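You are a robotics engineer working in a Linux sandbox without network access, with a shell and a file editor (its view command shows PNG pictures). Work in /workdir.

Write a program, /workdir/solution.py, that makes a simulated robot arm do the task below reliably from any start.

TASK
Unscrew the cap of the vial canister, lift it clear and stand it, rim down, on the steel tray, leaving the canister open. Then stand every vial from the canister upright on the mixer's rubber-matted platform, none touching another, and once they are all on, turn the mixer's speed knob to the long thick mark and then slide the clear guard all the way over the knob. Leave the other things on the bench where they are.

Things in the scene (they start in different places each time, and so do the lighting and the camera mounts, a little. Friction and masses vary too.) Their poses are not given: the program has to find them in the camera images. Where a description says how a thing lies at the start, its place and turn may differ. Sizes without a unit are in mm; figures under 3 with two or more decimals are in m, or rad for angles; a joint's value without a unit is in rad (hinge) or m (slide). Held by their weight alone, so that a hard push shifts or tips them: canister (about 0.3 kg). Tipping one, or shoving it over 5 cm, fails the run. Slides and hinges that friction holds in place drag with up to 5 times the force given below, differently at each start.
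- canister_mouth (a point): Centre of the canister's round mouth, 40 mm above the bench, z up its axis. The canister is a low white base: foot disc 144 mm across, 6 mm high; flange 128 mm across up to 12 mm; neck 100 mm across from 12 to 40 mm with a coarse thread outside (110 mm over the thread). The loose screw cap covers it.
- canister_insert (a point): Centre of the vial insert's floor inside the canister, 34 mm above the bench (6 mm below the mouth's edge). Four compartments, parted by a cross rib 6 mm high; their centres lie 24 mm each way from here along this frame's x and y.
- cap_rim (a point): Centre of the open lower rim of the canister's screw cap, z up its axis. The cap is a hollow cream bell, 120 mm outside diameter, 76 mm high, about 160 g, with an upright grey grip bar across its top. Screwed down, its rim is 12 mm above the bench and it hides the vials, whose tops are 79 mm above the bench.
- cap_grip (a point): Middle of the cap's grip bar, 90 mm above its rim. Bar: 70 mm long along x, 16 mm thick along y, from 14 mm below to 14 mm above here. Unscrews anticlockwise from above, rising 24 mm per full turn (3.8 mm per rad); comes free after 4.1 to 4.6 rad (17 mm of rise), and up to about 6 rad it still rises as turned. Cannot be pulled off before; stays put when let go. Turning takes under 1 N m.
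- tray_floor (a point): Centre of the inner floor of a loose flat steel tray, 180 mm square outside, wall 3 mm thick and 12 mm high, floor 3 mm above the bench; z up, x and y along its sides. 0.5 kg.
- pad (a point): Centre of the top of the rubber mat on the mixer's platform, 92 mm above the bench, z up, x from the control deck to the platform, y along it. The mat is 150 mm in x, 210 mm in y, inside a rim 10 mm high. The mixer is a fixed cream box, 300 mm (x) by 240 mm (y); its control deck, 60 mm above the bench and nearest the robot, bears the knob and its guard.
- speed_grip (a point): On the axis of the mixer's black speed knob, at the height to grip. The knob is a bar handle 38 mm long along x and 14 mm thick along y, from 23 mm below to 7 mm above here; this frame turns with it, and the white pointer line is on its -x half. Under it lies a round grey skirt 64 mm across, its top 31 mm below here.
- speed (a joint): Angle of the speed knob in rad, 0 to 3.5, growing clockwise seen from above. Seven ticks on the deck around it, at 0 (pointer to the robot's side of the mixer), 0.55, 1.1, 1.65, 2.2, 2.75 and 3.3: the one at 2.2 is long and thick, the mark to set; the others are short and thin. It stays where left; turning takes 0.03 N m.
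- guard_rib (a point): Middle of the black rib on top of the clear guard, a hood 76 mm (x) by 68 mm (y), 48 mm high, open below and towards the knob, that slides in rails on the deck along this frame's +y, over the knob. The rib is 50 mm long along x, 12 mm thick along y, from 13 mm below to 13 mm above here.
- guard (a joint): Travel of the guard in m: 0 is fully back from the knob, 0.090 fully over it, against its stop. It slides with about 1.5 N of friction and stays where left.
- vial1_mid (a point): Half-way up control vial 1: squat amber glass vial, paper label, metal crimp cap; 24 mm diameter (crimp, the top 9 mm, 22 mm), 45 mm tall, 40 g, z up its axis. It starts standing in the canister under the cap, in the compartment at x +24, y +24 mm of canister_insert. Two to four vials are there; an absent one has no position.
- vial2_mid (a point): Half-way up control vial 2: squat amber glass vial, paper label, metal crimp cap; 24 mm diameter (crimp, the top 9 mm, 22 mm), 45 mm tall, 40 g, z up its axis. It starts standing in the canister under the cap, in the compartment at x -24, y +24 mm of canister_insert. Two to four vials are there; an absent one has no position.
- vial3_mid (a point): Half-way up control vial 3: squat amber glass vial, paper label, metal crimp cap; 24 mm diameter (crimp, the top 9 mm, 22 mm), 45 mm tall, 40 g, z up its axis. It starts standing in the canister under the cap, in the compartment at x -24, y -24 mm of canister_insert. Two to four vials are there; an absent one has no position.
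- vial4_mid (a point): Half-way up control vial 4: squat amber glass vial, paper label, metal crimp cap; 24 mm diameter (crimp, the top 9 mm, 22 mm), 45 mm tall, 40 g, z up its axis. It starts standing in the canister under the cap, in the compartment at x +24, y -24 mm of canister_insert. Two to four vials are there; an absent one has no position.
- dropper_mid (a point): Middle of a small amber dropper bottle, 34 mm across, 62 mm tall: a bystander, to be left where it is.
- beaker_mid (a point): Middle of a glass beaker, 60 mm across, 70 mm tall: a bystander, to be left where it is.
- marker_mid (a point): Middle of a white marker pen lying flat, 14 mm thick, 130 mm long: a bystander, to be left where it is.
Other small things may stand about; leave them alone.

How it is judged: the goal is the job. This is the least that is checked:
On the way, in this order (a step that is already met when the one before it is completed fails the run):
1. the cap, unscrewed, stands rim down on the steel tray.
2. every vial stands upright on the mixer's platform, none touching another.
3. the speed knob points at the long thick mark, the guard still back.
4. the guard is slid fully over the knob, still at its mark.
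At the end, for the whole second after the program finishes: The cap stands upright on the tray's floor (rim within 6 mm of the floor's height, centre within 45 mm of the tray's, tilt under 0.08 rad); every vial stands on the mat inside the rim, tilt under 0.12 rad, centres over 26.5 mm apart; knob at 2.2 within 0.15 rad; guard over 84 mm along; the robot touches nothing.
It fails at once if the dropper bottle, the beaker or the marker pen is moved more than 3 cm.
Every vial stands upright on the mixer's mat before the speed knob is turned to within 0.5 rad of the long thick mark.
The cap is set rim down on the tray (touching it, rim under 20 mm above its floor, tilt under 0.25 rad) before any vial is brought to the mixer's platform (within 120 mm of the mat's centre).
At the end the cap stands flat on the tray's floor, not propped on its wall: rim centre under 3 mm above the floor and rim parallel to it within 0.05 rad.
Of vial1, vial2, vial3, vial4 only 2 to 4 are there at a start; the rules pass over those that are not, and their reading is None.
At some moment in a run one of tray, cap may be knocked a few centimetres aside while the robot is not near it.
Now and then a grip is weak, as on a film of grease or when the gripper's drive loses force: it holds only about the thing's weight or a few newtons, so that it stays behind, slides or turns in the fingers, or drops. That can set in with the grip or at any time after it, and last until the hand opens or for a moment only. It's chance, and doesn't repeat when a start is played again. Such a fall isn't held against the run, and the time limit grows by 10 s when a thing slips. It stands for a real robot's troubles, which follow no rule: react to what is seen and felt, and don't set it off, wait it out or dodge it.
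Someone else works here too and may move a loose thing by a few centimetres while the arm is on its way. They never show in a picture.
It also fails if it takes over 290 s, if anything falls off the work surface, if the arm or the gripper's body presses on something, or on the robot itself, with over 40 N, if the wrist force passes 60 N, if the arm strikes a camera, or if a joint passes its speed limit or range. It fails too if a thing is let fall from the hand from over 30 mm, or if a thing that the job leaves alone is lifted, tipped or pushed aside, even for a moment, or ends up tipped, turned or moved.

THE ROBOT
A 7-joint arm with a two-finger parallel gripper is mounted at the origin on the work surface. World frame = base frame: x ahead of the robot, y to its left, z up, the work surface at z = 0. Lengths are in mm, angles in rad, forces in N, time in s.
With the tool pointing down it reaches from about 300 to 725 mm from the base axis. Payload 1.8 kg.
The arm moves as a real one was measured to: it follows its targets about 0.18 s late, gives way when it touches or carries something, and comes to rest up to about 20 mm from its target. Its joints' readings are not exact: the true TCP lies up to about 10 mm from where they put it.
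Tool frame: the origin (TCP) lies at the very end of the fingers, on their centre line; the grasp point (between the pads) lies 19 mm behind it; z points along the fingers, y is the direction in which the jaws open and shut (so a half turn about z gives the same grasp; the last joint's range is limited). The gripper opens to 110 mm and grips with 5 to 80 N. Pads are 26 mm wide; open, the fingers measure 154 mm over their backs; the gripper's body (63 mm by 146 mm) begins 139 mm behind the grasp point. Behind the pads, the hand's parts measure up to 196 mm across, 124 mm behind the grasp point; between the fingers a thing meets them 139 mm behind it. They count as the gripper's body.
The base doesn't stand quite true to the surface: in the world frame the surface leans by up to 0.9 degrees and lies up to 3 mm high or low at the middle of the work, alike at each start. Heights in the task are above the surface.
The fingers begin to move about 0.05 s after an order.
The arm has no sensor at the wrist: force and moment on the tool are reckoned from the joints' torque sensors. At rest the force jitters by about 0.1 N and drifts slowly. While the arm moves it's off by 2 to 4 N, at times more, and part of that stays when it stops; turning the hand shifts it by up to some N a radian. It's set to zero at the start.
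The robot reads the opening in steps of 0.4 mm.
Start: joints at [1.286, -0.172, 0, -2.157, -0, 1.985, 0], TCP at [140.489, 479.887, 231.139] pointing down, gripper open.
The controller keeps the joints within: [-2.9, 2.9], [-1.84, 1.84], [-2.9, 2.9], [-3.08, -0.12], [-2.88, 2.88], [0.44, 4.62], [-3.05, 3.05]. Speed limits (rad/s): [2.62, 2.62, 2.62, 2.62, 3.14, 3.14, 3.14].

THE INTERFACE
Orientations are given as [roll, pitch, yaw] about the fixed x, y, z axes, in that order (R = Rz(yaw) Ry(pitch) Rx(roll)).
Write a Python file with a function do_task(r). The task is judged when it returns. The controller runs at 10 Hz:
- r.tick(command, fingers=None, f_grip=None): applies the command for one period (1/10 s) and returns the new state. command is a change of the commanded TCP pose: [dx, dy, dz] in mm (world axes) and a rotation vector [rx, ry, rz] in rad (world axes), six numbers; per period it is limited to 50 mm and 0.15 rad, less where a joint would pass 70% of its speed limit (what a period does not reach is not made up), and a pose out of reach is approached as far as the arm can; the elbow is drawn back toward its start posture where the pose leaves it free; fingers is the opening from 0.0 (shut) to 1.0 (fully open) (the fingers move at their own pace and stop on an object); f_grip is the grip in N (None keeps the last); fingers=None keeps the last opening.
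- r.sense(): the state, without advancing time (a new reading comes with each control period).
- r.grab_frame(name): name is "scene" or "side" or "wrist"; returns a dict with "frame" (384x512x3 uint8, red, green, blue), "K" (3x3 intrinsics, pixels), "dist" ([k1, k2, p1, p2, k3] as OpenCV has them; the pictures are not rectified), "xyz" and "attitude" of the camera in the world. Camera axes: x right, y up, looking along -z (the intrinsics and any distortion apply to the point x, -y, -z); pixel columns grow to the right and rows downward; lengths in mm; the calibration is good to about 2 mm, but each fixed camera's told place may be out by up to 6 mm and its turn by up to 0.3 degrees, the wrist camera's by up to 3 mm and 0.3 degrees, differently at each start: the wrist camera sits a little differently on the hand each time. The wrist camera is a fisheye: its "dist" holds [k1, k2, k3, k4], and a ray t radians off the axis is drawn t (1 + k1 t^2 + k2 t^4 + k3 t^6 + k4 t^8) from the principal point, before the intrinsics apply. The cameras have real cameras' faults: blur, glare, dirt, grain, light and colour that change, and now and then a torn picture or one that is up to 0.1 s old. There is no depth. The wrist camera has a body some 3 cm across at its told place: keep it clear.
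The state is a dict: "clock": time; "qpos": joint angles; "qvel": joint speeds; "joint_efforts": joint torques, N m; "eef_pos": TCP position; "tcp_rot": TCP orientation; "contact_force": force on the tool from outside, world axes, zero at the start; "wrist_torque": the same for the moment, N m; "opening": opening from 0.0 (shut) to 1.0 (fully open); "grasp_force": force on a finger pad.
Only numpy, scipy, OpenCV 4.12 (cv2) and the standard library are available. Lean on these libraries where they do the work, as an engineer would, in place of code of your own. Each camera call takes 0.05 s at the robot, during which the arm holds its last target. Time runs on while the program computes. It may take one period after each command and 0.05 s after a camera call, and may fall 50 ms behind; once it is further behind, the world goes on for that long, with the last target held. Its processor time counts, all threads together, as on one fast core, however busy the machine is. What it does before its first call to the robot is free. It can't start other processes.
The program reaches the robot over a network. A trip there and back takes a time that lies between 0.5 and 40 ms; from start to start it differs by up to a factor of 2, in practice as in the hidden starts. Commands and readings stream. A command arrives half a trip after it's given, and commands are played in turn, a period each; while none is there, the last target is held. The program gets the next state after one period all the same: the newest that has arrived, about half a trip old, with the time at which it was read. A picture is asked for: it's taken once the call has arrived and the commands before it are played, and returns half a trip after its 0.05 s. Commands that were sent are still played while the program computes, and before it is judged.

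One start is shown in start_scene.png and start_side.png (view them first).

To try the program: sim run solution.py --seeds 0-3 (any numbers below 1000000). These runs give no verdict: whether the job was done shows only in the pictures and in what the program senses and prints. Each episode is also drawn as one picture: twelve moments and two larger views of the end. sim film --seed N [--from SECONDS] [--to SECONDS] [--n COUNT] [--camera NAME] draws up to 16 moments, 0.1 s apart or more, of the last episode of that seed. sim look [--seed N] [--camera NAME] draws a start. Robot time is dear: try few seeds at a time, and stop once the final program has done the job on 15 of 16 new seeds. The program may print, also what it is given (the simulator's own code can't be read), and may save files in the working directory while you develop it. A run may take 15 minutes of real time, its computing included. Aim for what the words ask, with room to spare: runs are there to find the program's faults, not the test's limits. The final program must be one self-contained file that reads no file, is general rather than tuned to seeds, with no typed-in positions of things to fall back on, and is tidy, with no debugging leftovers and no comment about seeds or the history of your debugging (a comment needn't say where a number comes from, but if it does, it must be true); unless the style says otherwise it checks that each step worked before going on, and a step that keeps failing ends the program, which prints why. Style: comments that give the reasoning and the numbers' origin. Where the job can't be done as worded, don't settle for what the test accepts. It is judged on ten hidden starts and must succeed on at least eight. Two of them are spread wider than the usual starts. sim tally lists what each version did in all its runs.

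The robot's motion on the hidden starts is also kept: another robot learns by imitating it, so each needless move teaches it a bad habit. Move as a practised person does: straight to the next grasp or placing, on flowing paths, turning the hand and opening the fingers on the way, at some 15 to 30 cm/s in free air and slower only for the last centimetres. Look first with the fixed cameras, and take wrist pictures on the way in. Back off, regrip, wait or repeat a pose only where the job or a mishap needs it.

View /workdir/start_scene.png

View /workdir/start_side.png

```bash
cd /workdir; ls -la; sim --help; sim run --help; sim look --help; sim film --help; nproc; python3 -V
```

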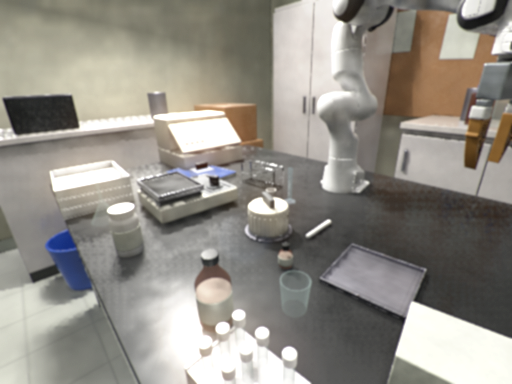

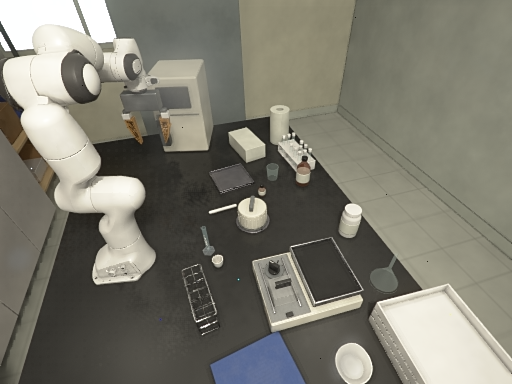

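```text
total 464
drwxr-xr-x  3 agent agent   4096 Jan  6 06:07 .
drwxr-xr-x 23 root  root    4096 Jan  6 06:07 ..
drwxr-xr-x  2 agent agent   4096 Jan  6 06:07 pics
-rw-r--r--  1 agent agent 239867 Jan  1  1970 start_scene.png
-rw-r--r--  1 agent agent 220927 Jan  1  1970 start_side.png
usage: sim [-h] {run,look,film,tally} ...

positional arguments:
  {run,look,film,tally}

options:
  -h, --help            show this help message and exit
usage: sim run [-h] [--seeds SEEDS] [--film] program

positional arguments:
  program

options:
  -h, --help     show this help message and exit
  --seeds SEEDS
  --film
usage: sim look [-h] [--seed SEED] [--camera CAMERA]

options:
  -h, --help       show this help message and exit
  --seed SEED
  --camera CAMERA
usage: sim film [-h] [--seed SEED] [--from START] [--to STOP] [--n N]
                [--camera CAMERA]

options:
  -h, --help       show this help message and exit
  --seed SEED
  --from START
  --to STOP
  --n N
  --camera CAMERA
4
Python 3.13.15
```

```bash
cd /workdir; mkdir -p d; cat > p0.py <<'E'
import pickle, numpy as np, os, time
def do_task(r):
    s=r.sense()
    out={'s':s}
    for n in ('scene','side','wrist'):
        out[n]=[r.grab_frame(n) for _ in range(3)]
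    k=len([f for f in os.listdir('d') if f.startswith('st')])
    fn='d/st_%d_%d.pkl'%(time.time()*1000,os.getpid())
    pickle.dump(out,open(fn,'wb'))
    print(fn)
    print(s)
    for n in ('scene','side','wrist'):
        print(n,{k:v for k,v in out[n][0].items() if k!='frame'})
E
time sim run p0.py --seeds 0-1; ls d pics; sim tally; python3 -c "import cv2,scipy,matplotlib;print(cv2.__version__)"
```

```bash
cd /workdir; time sim look --seed 3; sim look --seed 3 --camera wrist; ls -la pics
```

```text
seed 0: ran (2.05 s)
  peaks (forces smoothed over 0.04 s; joint_speed as a share of its limit): {'wrist_N': 0.05, 'joint_speed': 0.0}
  printed:
    d/st_1799216072909_884.pkl
    {'clock': 0.0, 'qpos': array([ 1.28599872e+00, -1.68671912e-01,  2.40477328e-06, -2.15616122e+00,
            5.50142619e-07,  1.98543066e+00,  2.10752826e-06]), 'qvel': array([-0.00148171, -0.001357  , -0.00159681, -0.00084992,  0.00059799,
            0.00253211,  0.00033171]), 'joint_efforts': array([ -0.1403348 , -27.01074571,  -0.3087376 ,  25.34345919,
             0.7401995 ,   2.69665013,  -0.04783513]), 'eef_pos': array([140.50762194, 479.95275637, 229.90567524]), 'tcp_rot': array([-3.14159256e+00,  2.05864778e-03,  1.28599876e+00]), 'contact_force': array([0., 0., 0.]), 'wrist_torque': array([-0.00350954, -0.0022701 , -0.00527891]), 'grasp_force': 0.0, 'opening': 1.0002533936651583}
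    scene {'K': array([[267.42857143,   0.        , 257.1       ],
           [  0.        , 267.42857143, 196.3       ],
           [  0.        ,   0.        ,   1.        ]]), 'dist': array([-0.0298,  0.    ,  0.    ,  0.    ,  0.    ]), 'xyz': array([980.61489631, 593.38087378, 409.10818495]), 'attitude': array([ 1.15346879, -0.00747199,  2.42018298])}
    side {'K': array([[280.25066667,   0.        , 260.09733333],
           [  0.        , 280.25066667, 199.55866667],
           [  0.        ,   0.        ,   1.        ]]), 'dist': array([0., 0., 0., 0., 0.]), 'xyz': array([ 295.16100322, -772.45578903,  859.79852879]), 'attitude': array([ 0.84038648, -0.00147586, -0.2684414 ])}
    wrist {'K': array([[338.72      ,   0.        , 255.5       ],
           [  0.        , 339.57333333, 191.5       ],
           [  0.        ,   0.        ,   1.        ]]), 'dist': array([ 0.36997,  1.08953, -2.08584,  0.91086]), 'xyz': array([165.25238973, 554.05992156, 451.45165874]), 'attitude': array([-0.2379679 , -0.00034654, -0.28557772])}
seed 1: ran (1.94 s)
  peaks (forces smoothed over 0.04 s; joint_speed as a share of its limit): {'wrist_N': 0.05, 'joint_speed': 0.0}
  printed:
    d/st_1799216074920_885.pkl
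    {'clock': 0.0, 'qpos': array([ 1.28600016e+00, -1.68670598e-01,  4.05606956e-07, -2.15616265e+00,
            9.55093452e-07,  1.98543445e+00, -7.25922058e-07]), 'qvel': array([-0.00124057, -0.00074458,  0.00154935,  0.00057666,  0.00080498,
            0.0012804 ,  0.00080415]), 'joint_efforts': array([ -0.13873261, -26.99882394,  -0.30300637,  25.35765072,
             0.75081926,   2.70122892,  -0.0480218 ]), 'eef_pos': array([140.50789791, 479.95327423, 229.90467596]), 'tcp_rot': array([-3.14159185e+00,  2.05759671e-03,  1.28600090e+00]), 'contact_force': array([0., 0., 0.]), 'wrist_torque': array([ 0.00520928, -0.01191858,  0.00352623]), 'grasp_force': 0.0, 'opening': 1.0002533936651583}
    scene {'K': array([[267.42857143,   0.        , 257.1       ],
           [  0.        , 267.42857143, 196.3       ],
           [  0.        ,   0.        ,   1.        ]]), 'dist': array([-0.0298,  0.    ,  0.    ,  0.    ,  0.    ]), 'xyz': array([983.10742673, 571.54993386, 370.94855239]), 'attitude': array([ 1.1813209 , -0.0054536 ,  2.38707982])}
    side {'K': array([[280.25066667,   0.        , 260.09733333],
           [  0.        , 280.25066667, 199.55866667],
           [  0.        ,   0.        ,   1.        ]]), 'dist': array([0., 0., 0., 0., 0.]), 'xyz': array([ 294.84046411, -757.97053795,  874.0627783 ]), 'attitude': array([ 0.82778671,  0.02534752, -0.2920199 ])}
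    wrist {'K': array([[338.72      ,   0.        , 255.5       ],
           [  0.        , 339.57333333, 191.5       ],
           [  0.        ,   0.        ,   1.        ]]), 'dist': array([ 0.36997,  1.08953, -2.08584,  0.91086]), 'xyz': array([165.25472081, 554.05921324, 451.44983065]), 'attitude': array([-0.23796556, -0.00034662, -0.2855795 ])}
2 run
d:
st_1799216072909_884.pkl
st_1799216074920_885.pkl

pics:
version 1, p0.py: 2 runs, on seeds 0-1; peak wrist force 0 N, highest fall 0 mm, largest shift of a thing to be left alone 0 mm
The program as it stands hasn't run.

real	0m12.241s
user	0m0.055s
sys	0m0.012s
Traceback (most recent call last):
  File "<string>", line 1, in <module>
    import cv2,scipy,matplotlib;print(cv2.__version__)
    ^^^^^^^^^^^^^^^^^^^^^^^^^^^
ModuleNotFoundError: No module named 'matplotlib'
```

```text
picture: /workdir/pics/look_1.png
picture: /workdir/pics/look_2.png
total 392
drwxr-xr-x 2 agent agent   4096 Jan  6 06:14 .
drwxr-xr-x 4 agent agent   4096 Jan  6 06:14 ..
-rw-r--r-- 1 agent agent 235481 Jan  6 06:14 look_1.png
-rw-r--r-- 1 agent agent 154352 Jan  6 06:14 look_2.png

real	0m5.178s
user	0m0.042s
sys	0m0.013s
```

View /workdir/pics/look_1.png

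View /workdir/pics/look_2.png

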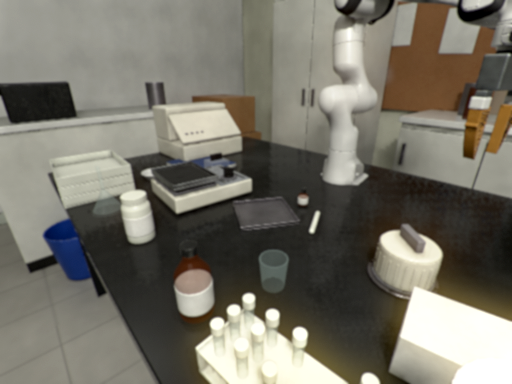

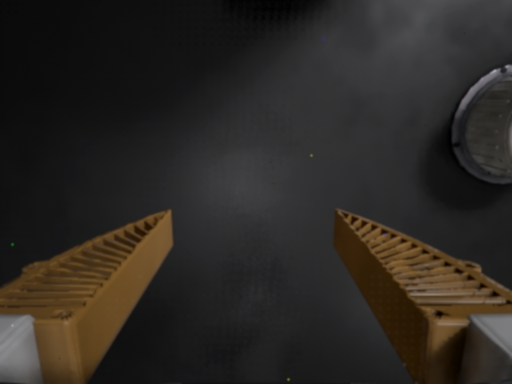

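```bash
cd /workdir; rm d/*; cat > p0.py <<'E'
import pickle, numpy as np, os, time
def do_task(r):
    out={'s':r.sense()}
    for n in ('scene','side','wrist'):
        out[n]=[r.grab_frame(n) for _ in range(3 if n!='wrist' else 1)]
    fn='d/st_%d_%d.pkl'%(time.time()*1000,os.getpid())
    pickle.dump(out,open(fn,'wb'))
    print(fn)
E
sim run p0.py --seeds 0-23 > o.txt; python3 - <<'E'
import re,os
t=open('/workdir/o.txt').read()
for s,f in re.findall(r'seed (\d+):.*?(d/st_\S+)',t,re.S): os.rename(f,'d/s%s.pkl'%s)
E
cat > u.py <<'E'
import pickle, numpy as np, cv2
from scipy.spatial.transform import Rotation as Ro
def load(s): return pickle.load(open('/workdir/d/s%d.pkl'%s,'rb'))
def proj(f,P):
    R=Ro.from_euler('xyz',f['attitude']).as_matrix()
    c=(P-f['xyz'])@R*[1,-1,-1]
    x=c[...,:2]/c[...,2:]
    r2=(x**2).sum(-1,keepdims=True);d=f['dist']
    if len(d)==4:
        r=np.sqrt(r2)+1e-9;t=np.arctan(r);x=x/r*t*(1+d[0]*t**2+d[1]*t**4+d[2]*t**6+d[3]*t**8)
    else: x=x*(1+d[0]*r2)
    K=f['K'];return x*[K[0,0],K[1,1]]+K[:2,2]
def ortho(f,z,x0,x1,y0,y1,res):
    X,Y=np.meshgrid(np.arange(x0,x1,res),np.arange(y1,y0,-res))
    uv=proj(f,np.stack([X,Y,X*0+z],-1)).astype(np.float32)
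    return cv2.remap(f['frame'],uv[...,0],uv[...,1],cv2.INTER_CUBIC)
def tile(L,n):
    L=list(L)
    while len(L)%n:L.append(L[0]*0)
    return np.vstack([np.hstack(L[i:i+n]) for i in range(0,len(L),n)])
def save(n,im): cv2.imwrite('/workdir/'+n,im[...,::-1])
E
python3 - <<'E'
from u import *
save('a.png',tile([ortho(load(s)['side'][0],30,150,850,-550,600,2.5) for s in range(24)],8))
save('b.png',tile([load(s)['scene'][0]['frame'][100:] for s in range(16)],4))
save('c.png',tile([load(s)['side'][0]['frame'][100:] for s in range(16)],4))
E
```

View /workdir/a.png

View /workdir/b.png

View /workdir/c.png

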